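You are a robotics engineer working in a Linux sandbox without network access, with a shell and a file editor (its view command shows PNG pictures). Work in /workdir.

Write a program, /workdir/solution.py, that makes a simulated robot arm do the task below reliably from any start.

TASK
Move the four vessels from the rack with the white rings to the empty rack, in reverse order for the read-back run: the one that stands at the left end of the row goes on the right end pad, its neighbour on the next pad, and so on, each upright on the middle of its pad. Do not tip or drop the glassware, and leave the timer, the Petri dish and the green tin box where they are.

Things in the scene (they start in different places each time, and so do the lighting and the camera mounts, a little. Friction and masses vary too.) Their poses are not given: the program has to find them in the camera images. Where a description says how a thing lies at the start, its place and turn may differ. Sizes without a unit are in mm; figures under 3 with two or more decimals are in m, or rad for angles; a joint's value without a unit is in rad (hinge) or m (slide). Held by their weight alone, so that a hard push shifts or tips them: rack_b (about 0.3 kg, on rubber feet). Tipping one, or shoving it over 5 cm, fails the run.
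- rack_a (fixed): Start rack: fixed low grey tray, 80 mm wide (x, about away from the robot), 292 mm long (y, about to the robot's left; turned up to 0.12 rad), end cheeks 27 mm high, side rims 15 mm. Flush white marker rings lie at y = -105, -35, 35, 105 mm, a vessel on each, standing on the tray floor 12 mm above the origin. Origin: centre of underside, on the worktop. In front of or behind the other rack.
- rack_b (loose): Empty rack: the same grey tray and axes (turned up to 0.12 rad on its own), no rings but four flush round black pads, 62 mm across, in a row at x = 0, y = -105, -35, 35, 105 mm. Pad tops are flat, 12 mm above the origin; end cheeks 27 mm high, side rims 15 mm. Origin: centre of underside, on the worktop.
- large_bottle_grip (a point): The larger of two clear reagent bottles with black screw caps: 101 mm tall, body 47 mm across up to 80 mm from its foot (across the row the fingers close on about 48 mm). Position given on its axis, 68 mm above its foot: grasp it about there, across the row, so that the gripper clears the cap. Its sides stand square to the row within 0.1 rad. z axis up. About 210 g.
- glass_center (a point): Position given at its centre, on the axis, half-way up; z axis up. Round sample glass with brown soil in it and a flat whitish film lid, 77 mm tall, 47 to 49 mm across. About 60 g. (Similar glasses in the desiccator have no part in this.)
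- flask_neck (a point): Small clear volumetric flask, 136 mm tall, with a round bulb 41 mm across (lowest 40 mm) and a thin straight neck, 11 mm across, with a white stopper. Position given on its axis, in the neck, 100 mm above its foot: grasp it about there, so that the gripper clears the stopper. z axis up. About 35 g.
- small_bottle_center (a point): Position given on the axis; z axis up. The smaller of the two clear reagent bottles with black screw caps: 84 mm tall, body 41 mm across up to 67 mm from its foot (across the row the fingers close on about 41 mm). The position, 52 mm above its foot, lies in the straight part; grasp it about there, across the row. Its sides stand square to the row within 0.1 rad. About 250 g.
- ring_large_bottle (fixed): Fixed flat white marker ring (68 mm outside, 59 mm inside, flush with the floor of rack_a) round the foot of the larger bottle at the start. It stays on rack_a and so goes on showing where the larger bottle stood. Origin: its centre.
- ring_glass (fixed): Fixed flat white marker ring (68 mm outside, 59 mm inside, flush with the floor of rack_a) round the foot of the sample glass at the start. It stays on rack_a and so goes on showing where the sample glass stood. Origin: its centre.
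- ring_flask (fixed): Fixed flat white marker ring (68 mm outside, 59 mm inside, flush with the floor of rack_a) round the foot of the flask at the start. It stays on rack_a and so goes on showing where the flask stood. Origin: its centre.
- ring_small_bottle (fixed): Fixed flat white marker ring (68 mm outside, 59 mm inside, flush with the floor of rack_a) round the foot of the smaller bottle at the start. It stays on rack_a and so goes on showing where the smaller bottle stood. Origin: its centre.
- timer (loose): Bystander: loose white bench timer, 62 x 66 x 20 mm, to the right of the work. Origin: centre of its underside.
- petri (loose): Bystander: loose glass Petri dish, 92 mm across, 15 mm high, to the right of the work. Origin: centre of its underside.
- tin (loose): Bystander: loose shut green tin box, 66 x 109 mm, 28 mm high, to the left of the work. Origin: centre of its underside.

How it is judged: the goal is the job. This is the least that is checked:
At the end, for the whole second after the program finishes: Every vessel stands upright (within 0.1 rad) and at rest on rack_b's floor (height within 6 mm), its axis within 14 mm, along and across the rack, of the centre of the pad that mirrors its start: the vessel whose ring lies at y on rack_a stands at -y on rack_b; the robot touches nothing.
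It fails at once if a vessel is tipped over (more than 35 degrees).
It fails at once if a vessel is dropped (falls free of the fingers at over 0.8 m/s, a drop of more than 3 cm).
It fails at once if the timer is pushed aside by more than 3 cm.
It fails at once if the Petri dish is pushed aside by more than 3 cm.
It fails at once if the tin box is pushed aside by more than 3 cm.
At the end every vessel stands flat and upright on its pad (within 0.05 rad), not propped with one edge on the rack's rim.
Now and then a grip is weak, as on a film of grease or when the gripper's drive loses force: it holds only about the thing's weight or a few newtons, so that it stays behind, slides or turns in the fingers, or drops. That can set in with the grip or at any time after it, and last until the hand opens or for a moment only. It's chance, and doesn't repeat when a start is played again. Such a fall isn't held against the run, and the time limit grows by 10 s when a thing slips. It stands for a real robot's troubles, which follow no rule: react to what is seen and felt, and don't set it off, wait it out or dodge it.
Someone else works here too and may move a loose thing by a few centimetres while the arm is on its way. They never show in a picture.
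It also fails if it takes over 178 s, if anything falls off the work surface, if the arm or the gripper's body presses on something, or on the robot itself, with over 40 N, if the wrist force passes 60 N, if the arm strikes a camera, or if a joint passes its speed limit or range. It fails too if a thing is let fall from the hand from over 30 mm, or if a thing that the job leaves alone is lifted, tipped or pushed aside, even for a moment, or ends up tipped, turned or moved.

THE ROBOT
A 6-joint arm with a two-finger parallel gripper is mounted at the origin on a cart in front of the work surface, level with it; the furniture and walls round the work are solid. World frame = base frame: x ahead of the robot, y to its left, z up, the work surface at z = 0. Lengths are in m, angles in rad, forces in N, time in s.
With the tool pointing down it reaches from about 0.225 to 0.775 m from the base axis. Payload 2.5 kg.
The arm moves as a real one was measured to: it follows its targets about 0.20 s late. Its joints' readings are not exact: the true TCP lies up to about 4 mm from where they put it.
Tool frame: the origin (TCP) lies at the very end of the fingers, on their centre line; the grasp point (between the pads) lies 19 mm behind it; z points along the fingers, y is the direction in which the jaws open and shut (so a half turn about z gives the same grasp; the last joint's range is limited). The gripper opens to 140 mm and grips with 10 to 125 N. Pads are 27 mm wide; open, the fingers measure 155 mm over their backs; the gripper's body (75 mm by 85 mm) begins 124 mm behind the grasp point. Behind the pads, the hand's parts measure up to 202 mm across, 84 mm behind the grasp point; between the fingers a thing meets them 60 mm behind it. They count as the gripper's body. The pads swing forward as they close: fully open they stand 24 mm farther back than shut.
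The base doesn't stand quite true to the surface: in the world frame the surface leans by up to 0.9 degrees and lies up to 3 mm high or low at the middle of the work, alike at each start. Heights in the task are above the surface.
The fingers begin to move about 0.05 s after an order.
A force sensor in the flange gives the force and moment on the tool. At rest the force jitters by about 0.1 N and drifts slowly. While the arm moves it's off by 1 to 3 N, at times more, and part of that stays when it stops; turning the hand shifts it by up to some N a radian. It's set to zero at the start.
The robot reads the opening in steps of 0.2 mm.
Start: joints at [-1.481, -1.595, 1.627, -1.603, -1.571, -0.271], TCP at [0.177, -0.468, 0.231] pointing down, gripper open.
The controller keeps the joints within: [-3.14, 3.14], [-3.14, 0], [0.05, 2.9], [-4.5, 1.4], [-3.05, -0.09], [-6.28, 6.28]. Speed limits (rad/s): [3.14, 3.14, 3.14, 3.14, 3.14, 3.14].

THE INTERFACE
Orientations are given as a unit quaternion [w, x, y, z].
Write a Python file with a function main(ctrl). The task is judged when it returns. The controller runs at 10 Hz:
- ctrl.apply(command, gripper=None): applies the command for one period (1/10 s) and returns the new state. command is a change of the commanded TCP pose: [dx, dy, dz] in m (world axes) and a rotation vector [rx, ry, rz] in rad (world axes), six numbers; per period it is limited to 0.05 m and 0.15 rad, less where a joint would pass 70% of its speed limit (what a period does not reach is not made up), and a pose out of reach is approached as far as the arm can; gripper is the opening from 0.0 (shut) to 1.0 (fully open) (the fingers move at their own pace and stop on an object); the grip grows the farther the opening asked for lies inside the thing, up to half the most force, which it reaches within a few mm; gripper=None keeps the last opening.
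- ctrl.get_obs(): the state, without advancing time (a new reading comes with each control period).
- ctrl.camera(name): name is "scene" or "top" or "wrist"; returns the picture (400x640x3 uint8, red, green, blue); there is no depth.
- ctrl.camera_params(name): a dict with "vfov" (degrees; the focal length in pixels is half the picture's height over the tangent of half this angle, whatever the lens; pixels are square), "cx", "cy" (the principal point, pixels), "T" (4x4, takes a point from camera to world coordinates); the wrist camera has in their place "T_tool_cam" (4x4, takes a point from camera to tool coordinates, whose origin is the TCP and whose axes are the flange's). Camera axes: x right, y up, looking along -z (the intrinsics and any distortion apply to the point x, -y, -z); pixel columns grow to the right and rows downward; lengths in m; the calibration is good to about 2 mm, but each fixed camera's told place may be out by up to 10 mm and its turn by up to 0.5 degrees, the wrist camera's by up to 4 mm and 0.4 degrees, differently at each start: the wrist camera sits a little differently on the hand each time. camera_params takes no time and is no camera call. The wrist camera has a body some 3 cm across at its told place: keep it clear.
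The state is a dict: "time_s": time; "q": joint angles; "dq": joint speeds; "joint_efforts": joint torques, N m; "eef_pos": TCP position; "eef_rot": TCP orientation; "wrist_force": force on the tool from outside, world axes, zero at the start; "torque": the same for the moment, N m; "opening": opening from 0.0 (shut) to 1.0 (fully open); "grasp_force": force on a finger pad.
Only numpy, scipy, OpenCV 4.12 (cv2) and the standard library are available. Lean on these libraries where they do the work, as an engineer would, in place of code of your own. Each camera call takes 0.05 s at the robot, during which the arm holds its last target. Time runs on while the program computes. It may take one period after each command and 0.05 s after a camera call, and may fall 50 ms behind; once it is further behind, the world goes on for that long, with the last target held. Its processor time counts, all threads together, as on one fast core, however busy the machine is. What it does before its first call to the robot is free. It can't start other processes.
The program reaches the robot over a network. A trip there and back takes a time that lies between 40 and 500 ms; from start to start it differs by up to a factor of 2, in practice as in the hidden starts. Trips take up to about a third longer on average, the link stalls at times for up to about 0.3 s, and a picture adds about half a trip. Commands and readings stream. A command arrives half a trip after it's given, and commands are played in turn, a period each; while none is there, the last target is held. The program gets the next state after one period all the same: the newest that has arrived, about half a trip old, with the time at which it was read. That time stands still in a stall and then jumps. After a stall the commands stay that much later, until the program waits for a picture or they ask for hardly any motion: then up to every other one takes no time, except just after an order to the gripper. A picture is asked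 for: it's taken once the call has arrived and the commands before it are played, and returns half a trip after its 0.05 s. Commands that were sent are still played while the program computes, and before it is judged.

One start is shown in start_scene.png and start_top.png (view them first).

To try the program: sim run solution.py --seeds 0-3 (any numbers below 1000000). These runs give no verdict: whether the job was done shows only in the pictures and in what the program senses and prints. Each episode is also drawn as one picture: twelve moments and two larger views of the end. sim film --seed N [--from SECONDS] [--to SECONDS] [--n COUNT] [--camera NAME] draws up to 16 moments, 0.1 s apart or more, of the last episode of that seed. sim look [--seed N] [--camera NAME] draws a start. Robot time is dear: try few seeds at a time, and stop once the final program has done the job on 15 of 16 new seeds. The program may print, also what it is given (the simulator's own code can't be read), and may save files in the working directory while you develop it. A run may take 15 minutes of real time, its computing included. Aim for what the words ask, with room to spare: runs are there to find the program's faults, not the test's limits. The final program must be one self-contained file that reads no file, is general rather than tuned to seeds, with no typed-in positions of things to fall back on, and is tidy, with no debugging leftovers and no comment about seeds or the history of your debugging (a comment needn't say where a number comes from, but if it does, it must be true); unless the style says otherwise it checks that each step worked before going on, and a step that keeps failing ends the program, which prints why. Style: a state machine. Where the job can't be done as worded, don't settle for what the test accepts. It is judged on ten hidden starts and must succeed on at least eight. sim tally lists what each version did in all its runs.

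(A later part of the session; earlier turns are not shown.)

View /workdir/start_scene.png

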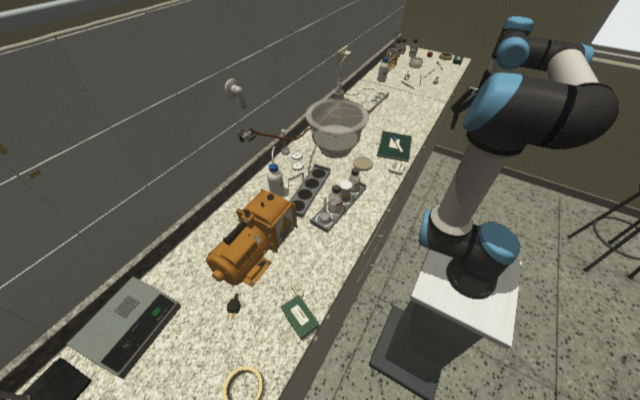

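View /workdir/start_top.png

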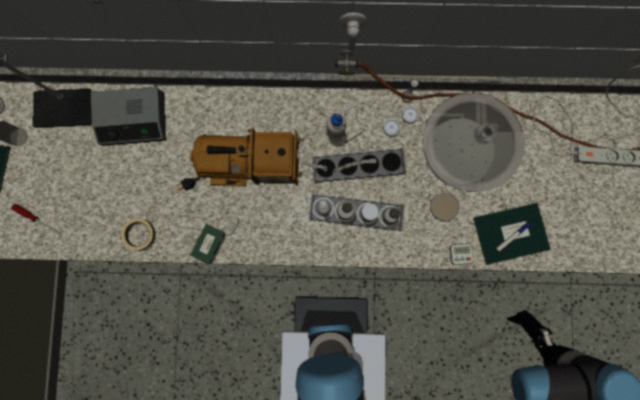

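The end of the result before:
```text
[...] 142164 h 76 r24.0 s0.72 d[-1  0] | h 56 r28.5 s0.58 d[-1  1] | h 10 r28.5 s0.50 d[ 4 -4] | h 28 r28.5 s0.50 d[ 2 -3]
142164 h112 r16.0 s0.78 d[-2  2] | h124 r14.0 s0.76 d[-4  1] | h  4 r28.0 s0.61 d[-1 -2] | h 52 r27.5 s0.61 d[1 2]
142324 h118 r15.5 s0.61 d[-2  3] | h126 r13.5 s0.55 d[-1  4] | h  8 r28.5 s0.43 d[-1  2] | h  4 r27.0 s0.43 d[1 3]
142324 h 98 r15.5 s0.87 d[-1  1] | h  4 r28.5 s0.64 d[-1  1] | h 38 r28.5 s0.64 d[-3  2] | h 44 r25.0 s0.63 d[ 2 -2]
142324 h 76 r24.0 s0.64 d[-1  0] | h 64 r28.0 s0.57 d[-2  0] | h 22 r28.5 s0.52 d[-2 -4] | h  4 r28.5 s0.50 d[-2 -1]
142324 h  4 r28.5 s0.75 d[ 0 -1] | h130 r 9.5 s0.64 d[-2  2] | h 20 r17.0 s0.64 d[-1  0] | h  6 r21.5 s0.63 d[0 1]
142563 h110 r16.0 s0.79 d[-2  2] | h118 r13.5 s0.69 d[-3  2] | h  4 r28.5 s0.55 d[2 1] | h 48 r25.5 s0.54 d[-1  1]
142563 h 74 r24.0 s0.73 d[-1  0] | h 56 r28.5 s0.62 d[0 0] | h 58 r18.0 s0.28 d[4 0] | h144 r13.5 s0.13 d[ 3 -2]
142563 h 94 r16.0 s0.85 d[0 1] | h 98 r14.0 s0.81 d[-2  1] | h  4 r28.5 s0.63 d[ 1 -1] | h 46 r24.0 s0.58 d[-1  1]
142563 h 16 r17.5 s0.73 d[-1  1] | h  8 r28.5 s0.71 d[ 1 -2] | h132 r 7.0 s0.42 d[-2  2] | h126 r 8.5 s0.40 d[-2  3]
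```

```bash
cd /workdir; cat > vs2.py <<'E'
exec(open('vs.py').read().split("rows=[]")[0])
from scipy.ndimage import maximum_filter
K={'139059':'FLSG','139338':'GSLF','142164':'FSGL','142324':'LSGF','142563':'LGSF'}
H=np.arange(0.0,.146,.001);R=np.arange(.003,.029,.0005)
acc={k:np.zeros((2,len(R),len(H))) for k in 'FLSG'};cnt={k:np.zeros((2,len(R),len(H)))+1e-9 for k in 'FLSG'}
tiles={k:[] for k in 'FLSG'}
for f in sorted(glob.glob('d/f_*.pk')):
    par,fx,D=pickle.load(open(f,'rb'));x=ba[f,0];TC=par['wrist']['T_tool_cam']
    dT=np.eye(4);dT[:3,:3]=Rotation.from_rotvec(x[3:6]).as_matrix()@TC[:3,:3];dT[:3,3]=TC[:3,3]+x[:3]
    V=[View(im,par['wrist'],pose(o)@dT) for im,o in D[1:]];[grads(v) for v in V]
    for c,k in zip(slots(x[6:9]),K[f[-9:-3]]):
        z0=FLOOR+x[12]+x[13]*(c[0]-.53)+x[14]*c[1]-.0005
        C=np.r_[c,z0]+H[:,None]*[-.013,.011,1]
        for j,v in enumerate(V):
            p0=v.project(C[60])
            if not(40<p0[1]<200):continue
            if j in(2,3):
                a=cv2.getRectSubPix(v.image,(90,90),tuple(p0));tiles[k].append(cv2.resize(a,None,fx=3.5,fy=3.5,interpolation=cv2.INTER_CUBIC))
            facing=UNIT@(v.T[:3,3]-C[0])*1>0
            for i,r in enumerate(R):
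                p=v.project(C[:,None]+r*UNIT);t=np.roll(p[0],-1,0)-np.roll(p[0],1,0);t/=np.linalg.norm(t,axis=1,keepdims=True)
                m=p.astype('f4');gx=cv2.remap(v.gx,m,None,1);gy=cv2.remap(v.gy,m,None,1)
                b=gx*t[:,1]-gy*t[:,0];b*=np.sign(((p[0]-p[0].mean(0))*np.c_[t[:,1],-t[:,0]]).sum(1))
                s=b/np.sqrt(gx*gx+gy*gy+.04**2)
                for q,msk in enumerate((facing,~facing)): acc[k][q,i]+=s[:,msk].mean(1);cnt[k][q,i]+=1
for k in acc:
    for q in(0,1):
        M=acc[k][q]/cnt[k][q];A=abs(M)
        pk=np.argwhere(A==maximum_filter(A,(4,9)));pk=sorted(pk,key=lambda i:-A[tuple(i)])[:6]
        print(k,('near','far ')[q],' | '.join('h%3.0f r%4.1f %+.2f'%(H[j]*1e3,R[i]*1e3,M[i,j]) for i,j in pk))
cv2.imwrite('d/m.png',np.vstack([np.hstack((tiles[k]*3)[:6]) for k in tiles])[...,::-1])
E
python3 vs2.py
```

View /workdir/d/m.png

```text
F near h 14 r17.5 -0.95 | h  0 r28.5 +0.91 | h134 r10.0 -0.73 | h135 r 4.5 -0.72 | h135 r 7.0 +0.63 | h 10 r22.0 +0.58
F far  h  4 r28.5 +0.78 | h132 r 9.5 -0.65 | h 21 r17.0 -0.53 | h 34 r28.5 -0.44 | h  0 r18.0 -0.43 | h138 r 4.0 -0.36
L near h108 r15.5 +0.97 | h 42 r24.5 -0.89 | h113 r12.0 -0.87 | h  5 r28.5 +0.81 | h  9 r24.0 -0.73 | h 93 r28.5 -0.22
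L far  h117 r15.0 +0.89 | h  0 r26.0 -0.33 | h 90 r22.5 +0.32 | h 81 r24.0 +0.32 | h117 r11.5 -0.28 | h 54 r24.5 -0.25
S near h 92 r15.0 +0.97 | h 36 r21.0 -0.94 | h  0 r28.5 +0.93 | h 10 r20.5 -0.90 | h 96 r11.5 -0.88 | h 16 r28.5 +0.87
S far  h100 r15.0 +0.91 | h 66 r21.5 +0.61 | h 12 r28.5 +0.57 | h 95 r12.5 -0.46 | h  0 r23.0 -0.27 | h 20 r 3.0 +0.22
G near h  0 r28.5 +0.83 | h 72 r24.0 -0.80 | h 30 r28.0 +0.73 | h 42 r22.5 -0.61 | h 20 r20.0 -0.59 | h  5 r18.5 -0.59
G far  h 72 r25.5 -0.67 | h  5 r28.5 +0.16 | h145 r 5.0 -0.15 | h133 r20.0 -0.15 | h145 r 8.5 -0.15 | h145 r19.0 -0.13
```

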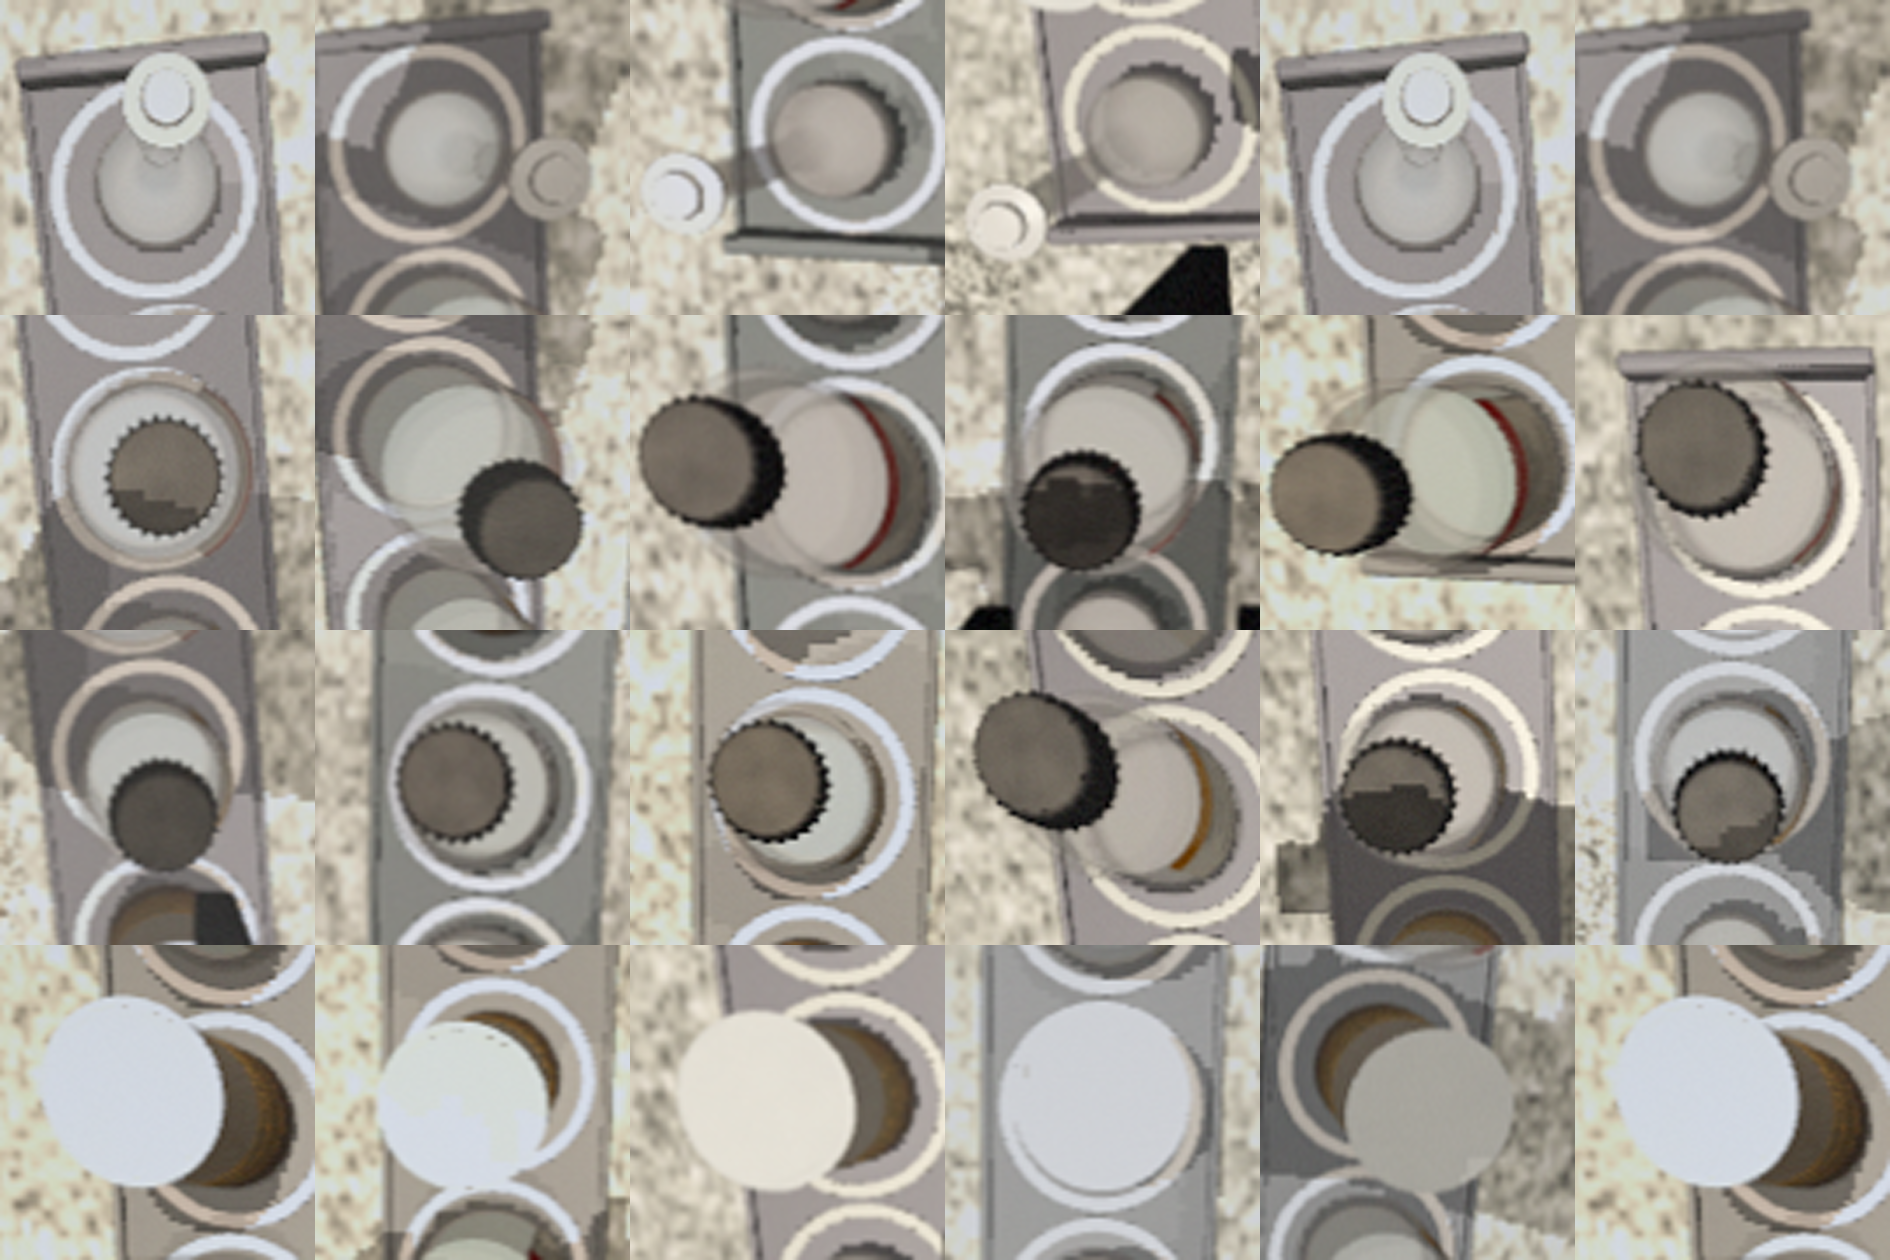

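```bash
cd /workdir; cat > solution.py <<'E'
"""Move four vessels from the ringed rack to the padded rack, in reverse order.

The top camera finds the racks roughly; everything finer is measured with the
wrist camera, by fitting circles of known size to the edges in its pictures.
Vessels are carried just above the racks, round their neighbours, so that one
that slips has almost no way to fall, and are set down by touch.
"""
from dataclasses import dataclass, field
from enum import Enum, auto
from itertools import permutations

import cv2
import numpy as np
from scipy.ndimage import gaussian_filter1d, map_coordinates
from scipy.optimize import least_squares, linear_sum_assignment
from scipy.sparse import coo_matrix
from scipy.sparse.csgraph import dijkstra
from scipy.spatial.transform import Rotation

# Racks. A rack's pose is (x, y, yaw); lengths are in m.
SLOTS = np.array([-0.105, -0.035, 0.035, 0.105])
FLOOR = 0.012
RACK_HALF = np.array([0.040, 0.146])
CHEEK_HALF = np.array([0.040, 0.004])
CHEEK_Y = 0.142
# Markings, as circles: (radius, height over the floor, +1 if brighter outside).
PAD = ((0.0307, 0.0, 1),)
RING = ((0.0293, 0.0008, 1), (0.034, 0.0008, -1))
BLURRED_RING = ((0.027, 0.0, 1), (0.036, 0.0, -1))

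# Robot.
PERIOD = 0.1
STROKE = 0.140
PAD_DEPTH = 0.019           # from the TCP back to the grasp point
REACH = 0.775
SURVEY_Z = 0.32
HOVER = 0.170               # TCP over the rack floor, clear of the tallest vessel
FREE_SPEED = 0.22
CARRY_SPEED = 0.09
LOW_LIFT, CHEEK_LIFT, HIGH_LIFT = 0.014, 0.025, 0.155

PLACE_TOLERANCE = 0.006
MAX_TRIES = 5


@dataclass(frozen=True)
class Kind:
    """A kind of vessel. Heights are over its foot."""
    name: str
    grip_height: float
    grip_width: float
    approach_width: float
    outline: tuple          # stacked cylinders: (radius, height of the top)
    bands: tuple            # visible rims, topmost first: (radius, height on the side
    #                         facing the camera, height on the far side, +1 if
    #                         brighter outside, weight)


KINDS = (
    Kind("large bottle", 0.068, 0.048, 0.078, ((0.025, 0.095), (0.016, 0.120)),
         ((0.0153, 0.107, 0.118, 1, 0.8), (0.0245, 0.042, 0.042, -1, 0.2))),
    Kind("small bottle", 0.052, 0.041, 0.072, ((0.022, 0.080), (0.016, 0.101)),
         ((0.0151, 0.091, 0.100, 1, 0.8), (0.0210, 0.036, 0.036, -1, 0.2))),
    Kind("sample glass", 0.043, 0.048, 0.078, ((0.025, 0.077),),
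         ((0.0243, 0.074, 0.075, -1, 1.0),)),
    Kind("flask", 0.100, 0.011, 0.056, ((0.021, 0.045), (0.010, 0.138)),
         ((0.0097, 0.133, 0.133, -1, 0.5), (0.0175, 0.015, 0.020, -1, 0.5))),
)


@dataclass(eq=False)
class Vessel:
    kind: Kind
    xy: np.ndarray
    pad: int                # index of the pad it belongs on
    placed: bool = False
    tries: int = 0


class Failure(Exception):
    """The job can't go on."""


# ---------------------------------------------------------------- geometry

def turn(yaw):
    c, s = np.cos(yaw), np.sin(yaw)
    return np.array([[c, -s], [s, c]])


def to_rack(rack, xy):
    return (xy - rack[:2]) @ turn(rack[2])


def from_rack(rack, local):
    return rack[:2] + np.asarray(local) @ turn(rack[2]).T


def slots(rack):
    return from_rack(rack, np.c_[np.zeros(4), SLOTS])


def box_distance(local, half):
    return np.linalg.norm(np.maximum(np.abs(local) - half, 0), axis=-1)


def square_grid(half, step):
    g = np.arange(-half, half + step / 2, step)
    return np.stack(np.meshgrid(g, g), -1).reshape(-1, 2)


@dataclass
class Plane:
    """The plane of the rack floors: its height at `origin`, and its slopes."""
    origin: np.ndarray
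    height: float = FLOOR
    slope: np.ndarray = field(default_factory=lambda: np.zeros(2))

    def z(self, xy):
        return self.height + (xy - self.origin) @ self.slope

    def point(self, xy):
        return np.concatenate([xy, self.z(xy)[..., None]], -1)

    @property
    def up(self):
        return np.r_[-self.slope, 1.0]


# ------------------------------------------------------------------ vision

ANGLES = np.linspace(0, 2 * np.pi, 48, endpoint=False)
CIRCLE = np.c_[np.cos(ANGLES), np.sin(ANGLES), np.zeros_like(ANGLES)]


class View:
    """A picture and the pose of the camera that took it."""

    def __init__(self, image, params, pose):
        self.pose = np.array(pose, float)
        self.focal = image.shape[0] / 2 / np.tan(np.radians(params["vfov"]) / 2)
        self.centre = np.array([params["cx"], params["cy"]])
        grey = cv2.cvtColor(image, cv2.COLOR_RGB2GRAY).astype(np.float32)
        self.grey = cv2.GaussianBlur(grey, (0, 0), 0.7)
        # Edges of the logarithm are alike in light and in shadow.
        self.tone = np.log(self.grey + 25)
        gradient = np.dstack([cv2.Sobel(self.tone, -1, 1, 0), cv2.Sobel(self.tone, -1, 0, 1)]) / 8
        self.flow = gradient / np.sqrt((gradient ** 2).sum(2, keepdims=True) + 0.04 ** 2)

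    def project(self, points):
        c = (points - self.pose[:3, 3]) @ self.pose[:3, :3]
        return self.centre + self.focal * c[..., :2] * [1, -1] / -c[..., 2:]

    def normals(self, points, brighter):
        """Image normals of level edges whose bright side lies towards `brighter`."""
        p = self.project(points)
        tangent = self.project(points + 1e-4 * np.cross(brighter, [0, 0, 1])) - p
        n = tangent[:, ::-1] * [1, -1]
        n *= np.sign(((self.project(points + 1e-4 * brighter) - p) * n).sum(1))[:, None]
        return n / np.linalg.norm(n, axis=1, keepdims=True)

    def support(self, points, brighter, shifts):
        """How well (-1 to 1) each edge point shows, for each 3-D shift of them all."""
        pixels = self.project(points + shifts[:, None]).astype(np.float32)
        flow = cv2.remap(self.flow, pixels, None, cv2.INTER_LINEAR)
        return (flow * self.normals(points, brighter)).sum(-1)

    def find_edges(self, points, brighter, reach):
        """Find the edges within `reach` pixels of where the points should show.

        Returns a function that gives the pixel errors of other such points.
        """
        p, n = self.project(points), self.normals(points, brighter)
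        d = np.arange(-reach - 0.5, reach + 0.51, 0.25)
        q = p[:, None] + d[:, None] * n[:, None]
        profile = map_coordinates(self.grey, [q[..., 1], q[..., 0]], order=1, cval=np.nan)
        rise = profile[:, 4:] - profile[:, :-4]
        ok = np.isfinite(rise).all(1)
        rise = np.nan_to_num(rise)
        peak, best = rise.argmax(1), rise.max(1)
        ok &= (peak > 0) & (peak < rise.shape[1] - 1) & (best > 4)
        near = np.abs(np.arange(rise.shape[1]) - peak[:, None]) < 6
        weight = np.maximum(rise - 0.6 * best[:, None], 0) * near
        edges = p + ((weight @ d[2:-2]) / (weight.sum(1) + 1e-9))[:, None] * n
        return lambda other: ((self.project(other[ok]) - edges[ok]) * n[ok]).sum(1)


def fit_edges(models, start, spread):
    """Fit parameters to edges, held loosely (by `spread`) to their `start` values.

    `models` holds pairs of a view and a function from the parameters to edge
    points and their bright sides.
    """
    x = np.array(start, float)
    for reach in (3.0, 1.5):
        found = [(view.find_edges(*model(x), reach), model) for view, model in models]

        def errors(y):
            return np.concatenate([error(model(y)[0]) for error, model in found]
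                                  + [0.3 * (y - start) / spread])
        x = least_squares(errors, x, loss="cauchy", f_scale=0.3, x_scale=spread,
                          max_nfev=12).x
    return x


def marking_edges(centres, marking):
    points = [(centres[:, None] + r * CIRCLE + [0, 0, h]).reshape(-1, 3) for r, h, _ in marking]
    brighter = [np.tile(sign * CIRCLE, (len(centres), 1)) for _, _, sign in marking]
    return np.concatenate(points), np.concatenate(brighter)


def rack_edges(rack, plane, marking):
    return marking_edges(plane.point(slots(rack)), marking)


def search_rack(view, marking, plane, guess, half, half_yaw, step, pull=0.0):
    """The best (pose, score) of a rack within `half` and `half_yaw` of a guess.

    `pull` is the score given up per metre, which favours the nearer of two
    equally good places.
    """
    n = np.ceil((np.array(half) + [0.035, 0.11]) / step).astype(int)
    cells = np.stack(np.mgrid[-n[0]:n[0] + 1, -n[1]:n[1] + 1], -1) * step
    shifts = np.c_[cells.reshape(-1, 2), cells.reshape(-1, 2) @ plane.slope]
    points, brighter = marking_edges(plane.point(guess[None, :2]), marking)
    single = np.concatenate([view.support(points[::2], brighter[::2], part).mean(1)
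                             for part in np.array_split(shifts, len(shifts) // 20000 + 1)])
    single = single.reshape(cells.shape[:2])
    cost = pull * np.linalg.norm(cells, axis=-1) + (np.abs(cells) > half).any(-1) * 10
    best = (-np.inf, None, None)
    for change in np.arange(-half_yaw, half_yaw + 1e-6, 0.02):
        offsets = slots(np.array([0, 0, guess[2] + change])) / step
        score = sum(cv2.warpAffine(single, np.float32([[1, 0, -j], [0, 1, -i]]),
                                   single.shape[::-1]) for i, j in offsets) / 4
        merit = score - cost - pull * 0.1 * abs(change)
        i = np.unravel_index(merit.argmax(), merit.shape)
        if merit[i] > best[0]:
            best = (merit[i], guess + np.r_[cells[i], change], score[i])
    return best[1:]


def vessel_score(view, bands, foot, up, shifts):
    score = 0
    for radius, near, far, sign, weight in bands:
        facing = CIRCLE @ (view.pose[:3, 3] - foot) > 0
        points = foot + radius * CIRCLE + np.where(facing, near, far)[:, None] * up
        score = score + weight * view.support(points, sign * CIRCLE, shifts).mean(1)
    return score / sum(band[4] for band in bands)


def locate_vessel(views, bands, foot, up, half):
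    """The (xy, score) of an upright vessel whose foot is within `half` of a guess."""
    foot = np.array(foot, float)
    for reach, step in ((half, 0.001), (0.0012, 0.0003)):
        grid = square_grid(reach, step)
        shifts = np.c_[grid, np.zeros(len(grid))]
        score = sum(vessel_score(v, bands, foot, up, shifts) for v in views) / len(views)
        foot += shifts[score.argmax()]
    return foot[:2], score.max()


def calibrate_mount(images, params):
    """Correct the wrist camera's place on the hand from the fully open fingertips."""
    points, brighter = [], []
    for side in (-1, 1):
        points += [(x, side * STROKE / 2, -0.024) for x in np.linspace(-0.004, 0.010, 8)]
        points += [(0.0125, side * (STROKE / 2 + y), -0.024) for y in np.linspace(0.0015, 0.005, 8)]
        brighter += [(0, -side, 0)] * 8 + [(1, 0, 0)] * 8
    points, brighter = np.array(points), np.array(brighter, float)
    mount = np.array(params["T_tool_cam"], float)
    views = [View(image, params, mount) for image in images]
    grid = square_grid(0.007, 0.0005)
    shifts = np.concatenate([np.c_[grid, np.full(len(grid), z)]
                             for z in np.arange(-0.005, 0.0051, 0.001)])
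    score = sum(v.support(points, brighter, shifts).mean(1) for v in views) / len(views)
    if score.max() < 0.5:
        raise Failure("the fingertips don't show in the wrist camera")
    mount[:3, 3] -= fit_edges([(v, lambda s: (points + s, brighter)) for v in views],
                              shifts[score.argmax()], np.full(3, 0.002))
    return mount


# ---------------------------------------------------------------- planning

def clearance(xy, kind, lift, yaw, standing, racks):
    """Room round a vessel carried at the places `xy`, and round the fingers."""
    radius = kind.outline[0][0]
    room = np.full(len(xy), 0.05)
    if lift >= HIGH_LIFT:
        return room
    for other, other_xy in standing:
        local = (xy - other_xy) @ turn(yaw)
        room = np.minimum(room, np.linalg.norm(local, axis=1) - radius - other.outline[0][0])
        for other_radius, top in other.outline:
            above = top - lift - kind.grip_height
            if above > -PAD_DEPTH - 0.01:
                # The fingers thicken like a wedge towards the palm.
                half = [kind.grip_width / 2 + 0.008 + 0.5 * max(above + 0.005, 0), 0.018]
                room = np.minimum(room, box_distance(local, half) - other_radius)
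    if lift < CHEEK_LIFT:
        for rack in racks:
            for y in (-CHEEK_Y, CHEEK_Y):
                room = np.minimum(room, box_distance(to_rack(rack, xy) - [0, y], CHEEK_HALF) - radius)
    return room


def plan_path(start, goal, kind, lift, standing, racks):
    """A smooth level path with room to spare that stays over the racks if it can.

    Returns (path, cost), or None if there is no way at this lift.
    """
    step, least = 0.005, 0.006
    corners = np.vstack([slots(rack) for rack in racks] + [start])
    low = start - np.ceil((start - corners.min(0)) / step + 1) * step
    shape = tuple(((corners.max(0) - low) / step).astype(int) + 3)
    index = np.arange(shape[0] * shape[1]).reshape(shape)
    xy = low + np.argwhere(index >= 0) * step
    room = clearance(xy, kind, lift, np.mean([rack[2] for rack in racks]), standing, racks)
    at_end = np.minimum(np.linalg.norm(xy - start, axis=1), np.linalg.norm(xy - goal, axis=1)) < 0.008
    off_row = np.min([box_distance(to_rack(rack, xy), [0, SLOTS[-1]]) for rack in racks], axis=0)
    toll = 1 + 2 * np.minimum(off_row / 0.015, 1) + (0.016 / np.maximum(room, least)) ** 3
    free = (room >= least) | at_end
    links = []
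    for i, j in ((1, 0), (0, 1), (1, 1), (1, -1), (2, 1), (2, -1), (1, 2), (1, -2)):
        a = index[:shape[0] - i, max(-j, 0):shape[1] - max(j, 0)].ravel()
        b = a + i * shape[1] + j
        a, b = a[free[a] & free[b]], b[free[a] & free[b]]
        links.append((a, b, np.hypot(i, j) * step * (toll[a] + toll[b]) / 2))
    a, b, length = map(np.concatenate, zip(*links))
    first, last = (np.linalg.norm(xy - p, axis=1).argmin() for p in (start, goal))
    cost, previous = dijkstra(coo_matrix((length, (a, b)), (index.size,) * 2).tocsr(),
                              directed=False, indices=last, return_predecessors=True)
    if not np.isfinite(cost[first]):
        return None
    nodes = [first]
    while nodes[-1] != last:
        nodes.append(previous[nodes[-1]])
    path = np.vstack([start, xy[nodes[1:-1]], goal])
    path = gaussian_filter1d(np.pad(path, ((4, 4), (0, 0)), "edge"), 1.0, axis=0, mode="nearest")
    return path, cost[first]


def plan_carry(start, goal, kind, standing, racks):
    """The lowest way from start to goal: (path, lift, cost)."""
    for lift, surcharge in ((LOW_LIFT, 0.0), (CHEEK_LIFT, 1.0), (HIGH_LIFT, 10.0)):
        found = plan_path(start, goal, kind, lift, standing, racks)
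        if found:
            return found[0], lift, found[1] + surcharge


# --------------------------------------------------------------------- arm

class Arm:
    """The robot with its tool pointing down. At yaw 0 the jaws close along world x."""

    def __init__(self, ctrl):
        self.ctrl = ctrl
        self.obs = ctrl.get_obs()
        self.params = ctrl.camera_params("wrist")
        self.mount = np.array(self.params["T_tool_cam"], float)
        self.target = np.array(self.obs["eef_pos"], float)
        tool_x = self.pose()[:3, 0]
        self.yaw = np.arctan2(tool_x[0], -tool_x[1])

    def pose(self):
        pose = np.eye(4)
        pose[:3, :3] = Rotation.from_quat(self.obs["eef_rot"], scalar_first=True).as_matrix()
        pose[:3, 3] = self.obs["eef_pos"]
        return pose

    @property
    def position(self):
        return np.array(self.obs["eef_pos"])

    @property
    def force(self):
        return np.array(self.obs["wrist_force"])

    @property
    def width(self):
        return self.obs["opening"] * STROKE

    def step(self, target=None, yaw=None, width=None):
        """Run one control period."""
        target = self.target if target is None else np.array(target, float)
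        yaw = self.yaw if yaw is None else yaw
        self.obs = self.ctrl.apply(np.r_[target - self.target, 0, 0, yaw - self.yaw],
                                   None if width is None else width / STROKE)
        self.target, self.yaw = target, yaw

    def settle(self, guard=None):
        """Wait for the arm to reach its target. False if the guard tripped."""
        for _ in range(25):
            self.step()
            if guard and guard():
                return False
            if (np.linalg.norm(self.position - self.target) < 0.001
                    and np.abs(self.obs["dq"]).max() < 0.03):
                break
        return True

    def follow(self, path, speed, yaw=None, width=None, guard=None, ramp=0.5):
        """Move through 3-D waypoints, easing in and out. False if the guard tripped."""
        path = np.vstack([self.target, path])
        along = np.r_[0, np.cumsum(np.linalg.norm(np.diff(path, axis=0), axis=1) + 1e-9)]
        first_yaw, yaw = self.yaw, self.yaw if yaw is None else yaw
        cruise = int(max(along[-1] / speed, abs(yaw - first_yaw) / 0.6) / PERIOD) + 1
        pace = np.convolve(np.ones(cruise), np.hanning(round(ramp / PERIOD) + 2)[1:-1])
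        for share in np.cumsum(pace) / pace.sum():
            self.step([np.interp(share * along[-1], along, axis) for axis in path.T],
                      first_yaw + share * (yaw - first_yaw), width)
            width = None
            if guard and guard():
                return False
        return True

    def move(self, target, speed, **options):
        return (self.follow([target], speed, **options)
                and self.settle(options.get("guard")))

    def move_to_height(self, z, speed, **options):
        return self.move(np.r_[self.target[:2], z], speed, **options)

    def back_off(self, position):
        """Take back the commands that ran on past `position`."""
        self.move(position, FREE_SPEED, ramp=0.1)

    def mean_force(self, periods=3):
        readings = [self.force]
        for _ in range(periods - 1):
            self.step()
            readings.append(self.force)
        return np.mean(readings, axis=0)

    def force_guard(self, limit):
        rest = self.force
        return lambda: np.linalg.norm(self.force - rest) > limit

    def set_jaws(self, width):
        """Move the fingers and wait until they arrive or stop on something."""
        self.step(width=width)
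        for _ in range(30):
            before, read_at = self.width, self.obs["time_s"]
            self.step()
            closing = width < self.width
            stopped = self.obs["time_s"] > read_at and abs(self.width - before) < 0.0003
            if abs(self.width - width) < 0.002 or (closing and stopped and self.obs["grasp_force"] > 5):
                return

    def picture(self):
        image = self.ctrl.camera("wrist")
        self.obs = self.ctrl.get_obs()
        return image, self.pose()

    def view(self, picture=None):
        image, pose = picture or self.picture()
        return View(image, self.params, pose @ self.mount)


# ----------------------------------------------------------- state machine

class State(Enum):
    SURVEY = auto()
    CHOOSE = auto()
    APPROACH = auto()
    GRASP = auto()
    LIFT = auto()
    CARRY = auto()
    RECOVER = auto()
    SET_DOWN = auto()
    RELEASE = auto()
    INSPECT = auto()
    DONE = auto()


class Job:
    """Each state is a method that does one step, checks it and names the next state."""

    def __init__(self, ctrl):
        self.ctrl = ctrl
        self.arm = Arm(ctrl)
        self.plane = self.rack_a = self.rack_b = None
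        self.vessels = []
        self.vessel = None      # the one being moved
        self.hang = None        # height of the TCP over the held vessel's foot
        self.seat = None        # where it sat in the hand when grasped, (across, along)
        self.surveys = 0

    def run(self):
        state = State.SURVEY
        while state is not State.DONE:
            state = getattr(self, state.name.lower())()

    def say(self, text):
        print(f"{self.arm.obs['time_s']:6.1f} s  {text}")

    # States

    def survey(self):
        """Find the racks, calibrate the wrist camera and tell the vessels apart."""
        arm = self.arm
        self.surveys += 1
        rack_a, rack_b = self.find_racks_from_above()
        middle = (rack_a[:2] + rack_b[:2]) / 2
        pictures = [arm.picture()]
        for shift in (-0.05, 0.07):
            arm.move(np.r_[middle[0], rack_a[1] + shift, SURVEY_Z], 0.3, yaw=0.0, width=STROKE)
            pictures.append(arm.picture())
        arm.mount = calibrate_mount([image for image, _ in pictures], arm.params)
        views = [arm.view(picture) for picture in pictures[1:]]
        self.fit_racks(views, rack_a, rack_b)

        rings = self.plane.point(slots(self.rack_a))
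        found = [[locate_vessel(views, kind.bands, ring, self.plane.up, 0.006) for kind in KINDS]
                 for ring in rings]
        scores = np.array([[score for _, score in row] for row in found])
        slot, kind = linear_sum_assignment(scores, maximize=True)
        print(scores.round(2), self.rack_a, self.rack_b, self.plane)  # DEBUG
        if np.sort(scores[slot, kind])[1] < 0.35:
            if self.surveys >= 2:
                raise Failure("the vessels can't be told apart")
            return State.SURVEY
        self.vessels = [Vessel(KINDS[k], found[s][k][0], 3 - s) for s, k in zip(slot, kind)]
        self.say("from right to left: " + ", ".join(v.kind.name for v in self.vessels))
        return State.CHOOSE

    def choose(self):
        """Take the vessel that begins the safest order for all that are left."""
        waiting = [v for v in self.vessels if not v.placed]
        if not waiting:
            return State.INSPECT
        pads, costs = slots(self.rack_b), {}

        def cost(vessel, moved):
            if (vessel, moved) not in costs:
                standing = [(v.kind, pads[v.pad] if v in moved else v.xy)
                            for v in self.vessels if v is not vessel]
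                costs[vessel, moved] = plan_carry(vessel.xy, pads[vessel.pad], vessel.kind,
                                                  standing, self.racks)[2]
            return costs[vessel, moved]
        self.vessel = min(permutations(waiting), key=lambda order: sum(
            cost(v, frozenset(order[:i])) for i, v in enumerate(order)))[0]
        return State.APPROACH

    def approach(self):
        """Hover over the vessel and measure where it stands now."""
        vessel = self.vessel
        vessel.tries += 1
        if vessel.tries > MAX_TRIES:
            raise Failure(f"the {vessel.kind.name} was not placed in {MAX_TRIES} tries")
        view = self.hover(vessel.xy, vessel.kind.approach_width)
        if not self.find(vessel, view):
            self.say(f"the {vessel.kind.name} is not where it was")
            return State.APPROACH
        return State.GRASP

    def grasp(self):
        """Go down round the vessel, check that it is still there, and close on it."""
        arm, vessel, kind = self.arm, self.vessel, self.vessel.kind
        if np.linalg.norm(vessel.xy - arm.target[:2]) > 0.003:
            arm.move(np.r_[vessel.xy, arm.target[2]], FREE_SPEED)
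        self.hang = kind.grip_height - PAD_DEPTH
        z = self.ground(vessel.xy) + self.hang
        if not arm.move(np.r_[vessel.xy, z], 0.12, guard=arm.force_guard(8)):
            self.say("touched something on the way down")
            return State.APPROACH
        seat = self.in_hand(arm.view())
        print("  before closing", seat)  # DEBUG
        if seat is None or np.abs(seat).max() > 0.008:
            self.say(f"the {kind.name} is not between the fingers")
            return State.APPROACH
        if np.abs(seat).max() > 0.001:
            arm.move(np.r_[arm.target[:2] + turn(arm.yaw) @ seat, z], 0.05, ramp=0.2)
        arm.set_jaws(max(kind.grip_width - 0.010, 0))
        self.seat = self.in_hand(arm.view())
        print("  closed", self.seat, arm.width, arm.obs["grasp_force"], arm.force)  # DEBUG
        if self.seat is None or abs(arm.width - kind.grip_width) > 0.005:
            self.say(f"bad grasp of the {kind.name}, {arm.width * 1000:.0f} mm wide")
            return State.RELEASE
        return State.LIFT

    def lift(self):
        """Raise the vessel a little and check that it came along."""
        arm = self.arm
        arm.move_to_height(self.plane.z(arm.target[:2]) + self.hang + LOW_LIFT, 0.06, ramp=0.3)
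        return State.CARRY if self.look_while_holding() else State.RECOVER

    def carry(self):
        """Bring the vessel over its pad, looking again in case the rack has been moved."""
        arm, vessel = self.arm, self.vessel
        for _ in range(MAX_TRIES):
            goal = slots(self.rack_b)[vessel.pad] - turn(self.rack_b[2]) @ self.seat
            if np.linalg.norm(goal - arm.target[:2]) < 0.003:
                arm.follow([np.r_[goal, arm.target[2]]], 0.05, ramp=0.1)
                return State.SET_DOWN
            standing = [(v.kind, v.xy) for v in self.vessels if v is not vessel]
            path, lift, _ = plan_carry(arm.target[:2], goal, vessel.kind, standing, self.racks)
            print("  carry", lift, len(path))  # DEBUG
            path = self.plane.point(path) + [0, 0, self.hang + lift]
            guard = arm.force_guard(6)
            if path[0, 2] > arm.target[2] + 0.003:
                arm.move(path[0], CARRY_SPEED)
            if not (arm.follow(path, CARRY_SPEED, yaw=self.rack_b[2], guard=guard)
                    and arm.settle(guard)):
                self.say(f"the {vessel.kind.name} caught on something")
                arm.back_off(arm.position)
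                return State.RECOVER
            if not self.look_while_holding():
                return State.RECOVER
        raise Failure("the empty rack doesn't keep still")

    def recover(self):
        return State.SET_DOWN

    def set_down(self):
        """Lower the vessel until it is felt to stand."""
        arm = self.arm
        expected = self.ground(arm.target[:2]) + self.hang
        guard = arm.force_guard(4)
        if arm.move_to_height(expected + 0.004, 0.05, guard=guard, ramp=0.3):
            rest = arm.mean_force()[2]
            while arm.force[2] - rest < 3:
                if arm.position[2] < expected - 0.010:
                    raise Failure(f"nothing is felt under the {self.vessel.kind.name}")
                # The target never runs far ahead of the latest reading.
                arm.step(np.r_[arm.target[:2], max(arm.target[2] - 0.0005, arm.position[2] - 0.002)])
        print("  touch", arm.position[2] - expected, arm.target[2] - expected)  # DEBUG
        arm.step(np.r_[arm.target[:2], arm.position[2]])
        return State.RELEASE

    def release(self):
        """Let go, rise, and see where the vessel stands."""
        arm, vessel = self.arm, self.vessel
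        arm.set_jaws(vessel.kind.approach_width)
        vessel.xy = arm.target[:2].copy()
        view = self.hover(vessel.xy, vessel.kind.approach_width)
        if self.find(vessel, view) and self.miss(vessel) < PLACE_TOLERANCE:
            vessel.placed = True
            self.say(f"{vessel.kind.name} placed, {self.miss(vessel) * 1000:.1f} mm off centre")
            return State.CHOOSE
        return State.APPROACH

    def inspect(self):
        """Look over the whole rack once more."""
        arm = self.arm
        arm.move_to_height(0.27, FREE_SPEED)
        arm.move(np.r_[from_rack(self.rack_b, [0, 0.05]), SURVEY_Z], FREE_SPEED, width=STROKE)
        view = arm.view()
        self.track_rack(view)
        for vessel in self.vessels:
            vessel.placed = self.find(vessel, view) and self.miss(vessel) < PLACE_TOLERANCE + 0.003
            print("  final", vessel.kind.name, self.miss(vessel))  # DEBUG
        if all(v.placed for v in self.vessels):
            self.say("all four vessels stand on their pads")
            return State.DONE
        return State.CHOOSE

    # Measurements and motions that the states share

    @property
    def racks(self):
        return self.rack_a, self.rack_b

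    def find_racks_from_above(self):
        params = self.ctrl.camera_params("top")
        view = View(self.ctrl.camera("top"), params, params["T"])
        plane = Plane(np.zeros(2))
        ahead = np.array([REACH * 2 / 3, 0, 0])
        rack_b, pads = search_rack(view, PAD, plane, ahead, (REACH / 3, 0.3), 0.14, 0.004)
        sides = [search_rack(view, BLURRED_RING, plane, np.r_[rack_b[:2] + [dx, 0], 0],
                             (0.1, 0.22), 0.14, 0.003) for dx in (-0.18, 0.18)]
        rack_a, rings = max(sides, key=lambda found: found[1])
        print("top", pads, [s[1] for s in sides])  # DEBUG
        if pads < 0.4 or rings < 0.1:
            raise Failure("the racks don't show in the top camera")
        return rack_a, rack_b

    def fit_racks(self, views, rack_a, rack_b):
        """Fit the rings, the pads and the plane they lie in to the survey views."""
        origin = (rack_a[:2] + rack_b[:2]) / 2
        level = Plane(origin)
        rack_a, rings = search_rack(views[0], RING, level, rack_a, (0.03, 0.03), 0.06, 0.0015)
        pads = [search_rack(v, PAD, level, rack_b, (0.05, 0.05), 0.06, 0.002, pull=1) for v in views]
        if rings < 0.2 or max(score for _, score in pads) < 0.3:
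            raise Failure("the racks don't show in the wrist camera")

        def model(first, marking):
            return lambda x: rack_edges(x[first:first + 3], Plane(origin, x[0], x[1:3]), marking)
        # The loose rack gets a pose in each view, as it may be moved between them.
        models = [(v, model(3, RING)) for v in views]
        models += [(v, model(6 + 3 * i, PAD)) for i, v in enumerate(views)]
        x = np.concatenate([[FLOOR, 0, 0], rack_a] + [rack for rack, _ in pads])
        for _ in range(2):
            x = fit_edges(models, x, np.r_[0.005, 0.01, 0.01, np.tile([0.005, 0.005, 0.03], 3)])
        self.plane, self.rack_a, self.rack_b = Plane(origin, x[0], x[1:3]), x[3:6], x[-3:]

    def track_rack(self, view):
        """Update the loose rack's pose, and the vessels on it, if its pads show."""
        old = self.rack_b
        rack, score = search_rack(view, PAD, self.plane, old, (0.05, 0.05), 0.08, 0.002, pull=1.0)
        if score < 0.07:
            print("  rack unseen", score)  # DEBUG
            return
        rack = fit_edges([(view, lambda x: rack_edges(x, self.plane, PAD))], rack,
                         np.array([0.003, 0.003, 0.003]))
        print("  rack", round(score, 2), ((rack - old) * 1000).round(1))  # DEBUG
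        if np.linalg.norm(rack[:2] - old[:2]) > 0.006:
            self.say("the empty rack has been moved")
        for vessel in self.vessels:
            if vessel.placed:
                vessel.xy = from_rack(rack, to_rack(old, vessel.xy))
        self.rack_b = rack

    def rack_under(self, xy):
        return next((r for r in self.racks if box_distance(to_rack(r, xy), RACK_HALF) == 0), None)

    def ground(self, xy):
        return self.plane.z(xy) - (FLOOR if self.rack_under(xy) is None else 0)

    def miss(self, vessel):
        return np.linalg.norm(vessel.xy - slots(self.rack_b)[vessel.pad])

    def find(self, vessel, view):
        """Update where a free-standing vessel is. False if it doesn't show."""
        xy, score = locate_vessel([view], vessel.kind.bands, np.r_[vessel.xy, self.ground(vessel.xy)],
                                  self.plane.up, 0.035)
        print("  find", vessel.kind.name, round(score, 2), ((xy - vessel.xy) * 1000).round(1))  # DEBUG
        if score > 0.35:
            vessel.xy = xy
        return score > 0.35

    def in_hand(self, view):
        """Where the vessel's top shows between the fingers, (across, along), or None."""
        tcp = self.arm.position
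        xy, score = locate_vessel([view], self.vessel.kind.bands[:1], tcp - [0, 0, self.hang],
                                  np.array([0, 0, 1.0]), 0.016)
        print("  hand", round(score, 2), ((xy - tcp[:2]) @ turn(self.arm.yaw) * 1000).round(1))  # DEBUG
        return (xy - tcp[:2]) @ turn(self.arm.yaw) if score > 0.25 else None

    def look_while_holding(self):
        """Update the loose rack. True if the vessel still sits in the hand as grasped."""
        view = self.arm.view()
        self.track_rack(view)
        seat = self.in_hand(view)
        held = seat is not None and np.linalg.norm(seat - self.seat) < 0.0015
        if not held:
            self.say(f"the {self.vessel.kind.name} has slipped")
        return held

    def hover(self, xy, width):
        """Rise clear of the vessels, go over `xy` and look."""
        arm = self.arm
        z = self.plane.z(xy) + HOVER
        if arm.target[2] < z - 0.01:
            arm.follow([np.r_[arm.target[:2], z]], FREE_SPEED)
        rack = min(self.racks, key=lambda r: abs(to_rack(r, xy)[0]))
        if np.linalg.norm(arm.target - np.r_[xy, z]) > 0.002:
            arm.follow([np.r_[xy, z]], FREE_SPEED, yaw=rack[2], width=width)
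        arm.settle()
        view = arm.view()
        self.track_rack(view)
        return view


def main(ctrl):
    try:
        Job(ctrl).run()
    except Failure as failure:
        print("Stopped:", failure)
E
cat > wrap.txt <<'E'

import pickle as _pk, traceback as _tb
_main=main
class _Log:
    def __init__(s,c): s.c=c; s.obs=[]; s.ims=[]; s.state=''
    def apply(s,a,g=None):
        o=s.c.apply(a,g); s.obs.append((s.state,np.array(a),g,o)); return o
    def camera(s,n):
        im=s.c.camera(n); s.ims.append((s.state,n,im,s.c.get_obs())); return im
    def get_obs(s): return s.c.get_obs()
    def camera_params(s,n): return s.c.camera_params(n)
def main(ctrl):
    np.set_printoptions(precision=4,suppress=True,linewidth=160)
    L=_Log(ctrl)
    def run(self):
        state=State.SURVEY; L.job=self
        while state is not State.DONE:
            L.state=state.name; print('%.1f %s'%(self.arm.obs['time_s'],state.name))
            state=getattr(self,state.name.lower())()
    Job.run=run
    try: _main(L)
    except Exception: print(_tb.format_exc())
    finally:
        par={n:ctrl.camera_params(n) for n in('top','wrist','scene')}
        n='/workdir/d/r_%d.pk'%int(par['top']['T'][2,3]*1e5); print(n)
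        j=L.job
        _pk.dump(dict(par=par,obs=L.obs,ims=L.ims,mount=j.arm.mount,A=j.rack_a,B=j.rack_b,plane=j.plane and (j.plane.origin,j.plane.height,j.plane.slope)),open(n,'wb'))
E
cat > dev.sh <<'E'
cat solution.py wrap.txt > dev.py; sim run dev.py --seeds $1 > d/out_$1.txt 2>&1; cat d/out_$1.txt
E
cat > off.py <<'E'
from solution import *
import pickle,glob,time
np.set_printoptions(precision=4,suppress=True,linewidth=160)
for f in sorted(glob.glob('d/f_*.pk')):
    par,fx,D=pickle.load(open(f,'rb'))
    class C:
        def get_obs(s): return D[0][1]
        def camera_params(s,n): return par[n]
        def camera(s,n): return fx[n]
    j=Job(C()); it=iter(D[:3])
    def pic():
        im,o=next(it); j.arm.obs=o; return im,j.arm.pose()
    j.arm.picture=pic; j.arm.move=lambda *a,**k:True
    t=time.process_time(); j.survey(); print((j.arm.mount-par['wrist']['T_tool_cam'])[:3,3]*1e3,time.process_time()-t)
    t=time.process_time(); j.choose(); print(j.vessel.pad,time.process_time()-t)
E
python3 off.py
```

```text
top 0.9713686712909642 [np.float64(0.37883564405602205), np.float64(0.1526522357683352)]
[[0.16 0.22 0.25 0.76]
 [0.87 0.56 0.37 0.34]
 [0.48 0.7  0.23 0.26]
 [0.12 0.13 0.69 0.15]] [0.4372 0.0027 0.1025] [ 0.5971 -0.0676 -0.0869] Plane(origin=array([ 0.5052, -0.032 ]), height=np.float64(0.014050033674298324), slope=array([0.0231, 0.0019]))
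   6.7 s  from right to left: flask, large bottle, small bottle, sample glass
[-1.377   1.2297 -2.0374] 1.083721828
0 0.16919691500000011
top 0.9579414609337319 [np.float64(0.1805692145836842), np.float64(0.5050683309972082)]
[[0.14 0.08 0.45 0.16]
 [0.28 0.58 0.21 0.23]
 [0.85 0.45 0.4  0.29]
 [0.26 0.27 0.16 0.64]] [ 0.5803 -0.0955 -0.06  ] [0.453  0.0308 0.084 ] Plane(origin=array([ 0.5172, -0.0365]), height=np.float64(0.013923799602307597), slope=array([ 0.0093, -0.0028]))
   6.9 s  from right to left: sample glass, small bottle, large bottle, flask
[-0.5891  2.1042  1.9081] 1.0010028850000001
3 0.18489939100000008
top 0.9693257969924397 [np.float64(0.1782636903479705), np.float64(0.39333859979365693)]
[[0.14 0.14 0.1  0.4 ]
 [0.31 0.47 0.15 0.23]
 [0.08 0.07 0.8  0.28]
 [0.88 0.55 0.38 0.29]] [ 0.5989 -0.1077 -0.052 ] [ 0.4272  0.0093 -0.1098] Plane(origin=array([ 0.5087, -0.0505]), height=np.float64(0.014545715662737005), slope=array([ 0.0229, -0.0079]))
   7.4 s  from right to left: flask, small bottle, sample glass, large bottle
[-3.8186  0.1734 -0.6397] 1.0164733869999996
0 0.16973514399999967
top 0.9625615535791117 [np.float64(0.19233117798642035), np.float64(0.5475469475267656)]
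[[0.43 0.38 0.25 0.2 ]
 [0.33 0.88 0.18 0.29]
 [0.05 0.04 0.64 0.33]
 [0.22 0.22 0.19 0.55]] [ 0.5915 -0.0605  0.0236] [ 0.4311 -0.065  -0.079 ] Plane(origin=array([ 0.5057, -0.0745]), height=np.float64(0.013885400132430755), slope=array([ 0.0125, -0.0036]))
   7.2 s  from right to left: large bottle, small bottle, sample glass, flask
[-0.9898  1.2931  2.8005] 1.0014422009999997
0 0.15200632900000066
top 0.8663409608062611 [np.float64(0.3470860322496051), np.float64(0.18392608272950728)]
[[0.64 0.48 0.32 0.28]
 [0.12 0.08 0.81 0.29]
 [0.4  0.87 0.18 0.31]
 [0.2  0.27 0.12 0.7 ]] [ 0.4558 -0.0147 -0.0277] [ 0.6661 -0.0473 -0.0366] Plane(origin=array([ 0.5557, -0.038 ]), height=np.float64(0.014678874469719253), slope=array([ 0.0173, -0.0037]))
   7.2 s  from right to left: large bottle, sample glass, small bottle, flask
[-0.5982  0.0939  3.9971] 0.9994915300000002
0 0.16666473300000018
```

```bash
cd /workdir; python3 - <<'E'
s=open('solution.py').read()
s=s.replace("for shift in (-0.05, 0.07)","for shift in (-0.05, 0.045)")
s=s.replace("""        found = [[locate_vessel(views, kind.bands, ring, self.plane.up, 0.006) for kind in KINDS]
""","""        half = 0.005 if self.surveys == 1 else 0.030    # a second try allows for a moved vessel
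        found = [[locate_vessel(views, kind.bands, ring, self.plane.up, half) for kind in KINDS]
""")
s=s.replace("np.sort(scores[slot, kind])[1] < 0.35","scores[slot, kind].min() < 0.33")
open('solution.py','w').write(s)
E
bash dev.sh 1-2
```

```text
seed 1: ran (28.46 s, 1.12 s of it while the program computed)
  peaks (forces smoothed over 0.04 s; joint_speed as a share of its limit): {'wrist_N': 1.1, 'joint_speed': 0.28}
  printed:
    0.0 SURVEY
    top 0.95421768267394 [np.float64(0.17531437816707346), np.float64(0.46174837034672217)]
    [[0.12 0.05 0.83 0.25]
     [0.86 0.55 0.32 0.33]
     [0.57 0.86 0.13 0.25]
     [0.24 0.3  0.02 0.54]] [ 0.56   -0.0507  0.1125] [ 0.433   0.0932 -0.0176] Plane(origin=array([0.4862, 0.032 ]), height=np.float64(0.013306647527206748), slope=array([ 0.0271, -0.0013]))
       6.0 s  from right to left: sample glass, large bottle, small bottle, flask
    6.0 CHOOSE
    6.0 APPROACH
      rack 0.63 [-1.  -0.9 -0.7]
      find flask 0.85 [-0.7 -0.3]
    8.7 GRASP
      hand 0.44 [-8.2 16.7]
      before closing [-0.0082  0.0167]
      10.9 s  the flask is not between the fingers
    10.9 APPROACH
      rack 0.68 [-0.  -0.  -0.4]
      find flask 0.86 [0. 0.]
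    12.7 GRASP
      hand 0.44 [-7.9 16.4]
      before closing [-0.0079  0.0164]
      14.9 s  the flask is not between the fingers
    14.9 APPROACH
      rack 0.66 [-0. -0. -0.]
      find flask 0.86 [0. 0.]
    16.8 GRASP
      hand 0.44 [-8.2 16.7]
      before closing [-0.0082  0.0167]
      18.9 s  the flask is not between the fingers
    18.9 APPROACH
      rack 0.66 [ 0. -0. -0.]
      find flask 0.86 [0. 0.]
    20.8 GRASP
      hand 0.45 [-7.9 16.4]
      before closing [-0.0079  0.0164]
      23.0 s  the flask is not between the fingers
    23.0 APPROACH
      rack 0.67 [-0.  0.  0.]
      find flask 0.86 [0. 0.]
    24.8 GRASP
      hand 0.45 [-7.9 16.4]
      before closing [-0.0079  0.0164]
      27.0 s  the flask is not between the fingers
    27.0 APPROACH
    Stopped: the flask was not placed in 5 tries
    /workdir/d/r_139570.pk
seed 2: ran (41.68 s, 1.07 s of it while the program computed)
  peaks (forces smoothed over 0.04 s; joint_speed as a share of its limit): {'wrist_N': 13.15, 'joint_speed': 0.26}; upsets: ['rack_b was moved 19 mm at 10.7 s']
  printed:
    0.0 SURVEY
    top 0.9503876678542694 [np.float64(0.30932950283038635), np.float64(0.18130559341980204)]
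    [[0.22 0.17 0.21 0.61]
     [0.84 0.55 0.47 0.32]
     [0.54 0.67 0.31 0.43]
     [0.14 0.09 0.8  0.26]] [ 0.4875 -0.0249 -0.099 ] [ 0.6102 -0.0892 -0.106 ] Plane(origin=array([ 0.5552, -0.0565]), height=np.float64(0.015262871978671601), slope=array([ 0.0127, -0.0019]))
       6.6 s  from right to left: flask, large bottle, small bottle, sample glass
    6.6 CHOOSE
    6.6 APPROACH
      rack 0.62 [ 0.6 -1.1  1.4]
      find flask 0.93 [ 0.3 -1. ]
    9.6 GRASP
      hand 0.82 [-2.  -0.5]
      before closing [-0.002  -0.0005]
      hand 0.34 [ 6.2 -1.4]
      closed [ 0.0062 -0.0014] 0.008358 61.26869520172477 [-0.6647 -0.8282  3.2999]
    13.8 LIFT
      rack 0.56 [16.8 -9.1  0.7]
      15.3 s  the empty rack has been moved
      hand 0.39 [ 6.6 -2.4]
    15.3 CARRY
      carry 0.014 43
      rack 0.54 [-0.9  0.5 -2.3]
      hand 0.39 [-1.8 -2.5]
      19.4 s  the flask has slipped
    19.4 RECOVER
    19.4 SET_DOWN
      touch -0.0009306780305536749 -0.0027806147950936166
    22.6 RELEASE
      rack 0.74 [ 0.1  0.1 -0.2]
      find flask 0.77 [ 0.  -0.3]
      25.3 s  flask placed, 5.6 mm off centre
    25.3 CHOOSE
    25.3 APPROACH
      rack 0.83 [ 0.5 -0.4  2.4]
      find large bottle 0.8 [ 0.  -0.3]
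    27.7 GRASP
      hand 0.92 [-1.9 -0.9]
      before closing [-0.0019 -0.0009]
      hand 0.91 [0.3 0. ]
      closed [0.0003 0.    ] 0.046765 14.718219637870789 [-0.1481 -1.1669  1.2866]
    32.4 LIFT
      rack 0.74 [-0.  -0.2 -0. ]
      hand 0.44 [-0.6 -6.8]
      33.9 s  the large bottle has slipped
    33.9 RECOVER
    33.9 SET_DOWN
    Stopped: nothing is felt under the large bottle
    /workdir/d/r_142908.pk
seed 1 drawn, picture: /workdir/pics/film_10_1.png
seed 2 drawn, picture: /workdir/pics/film_10_2.png
2 run
```

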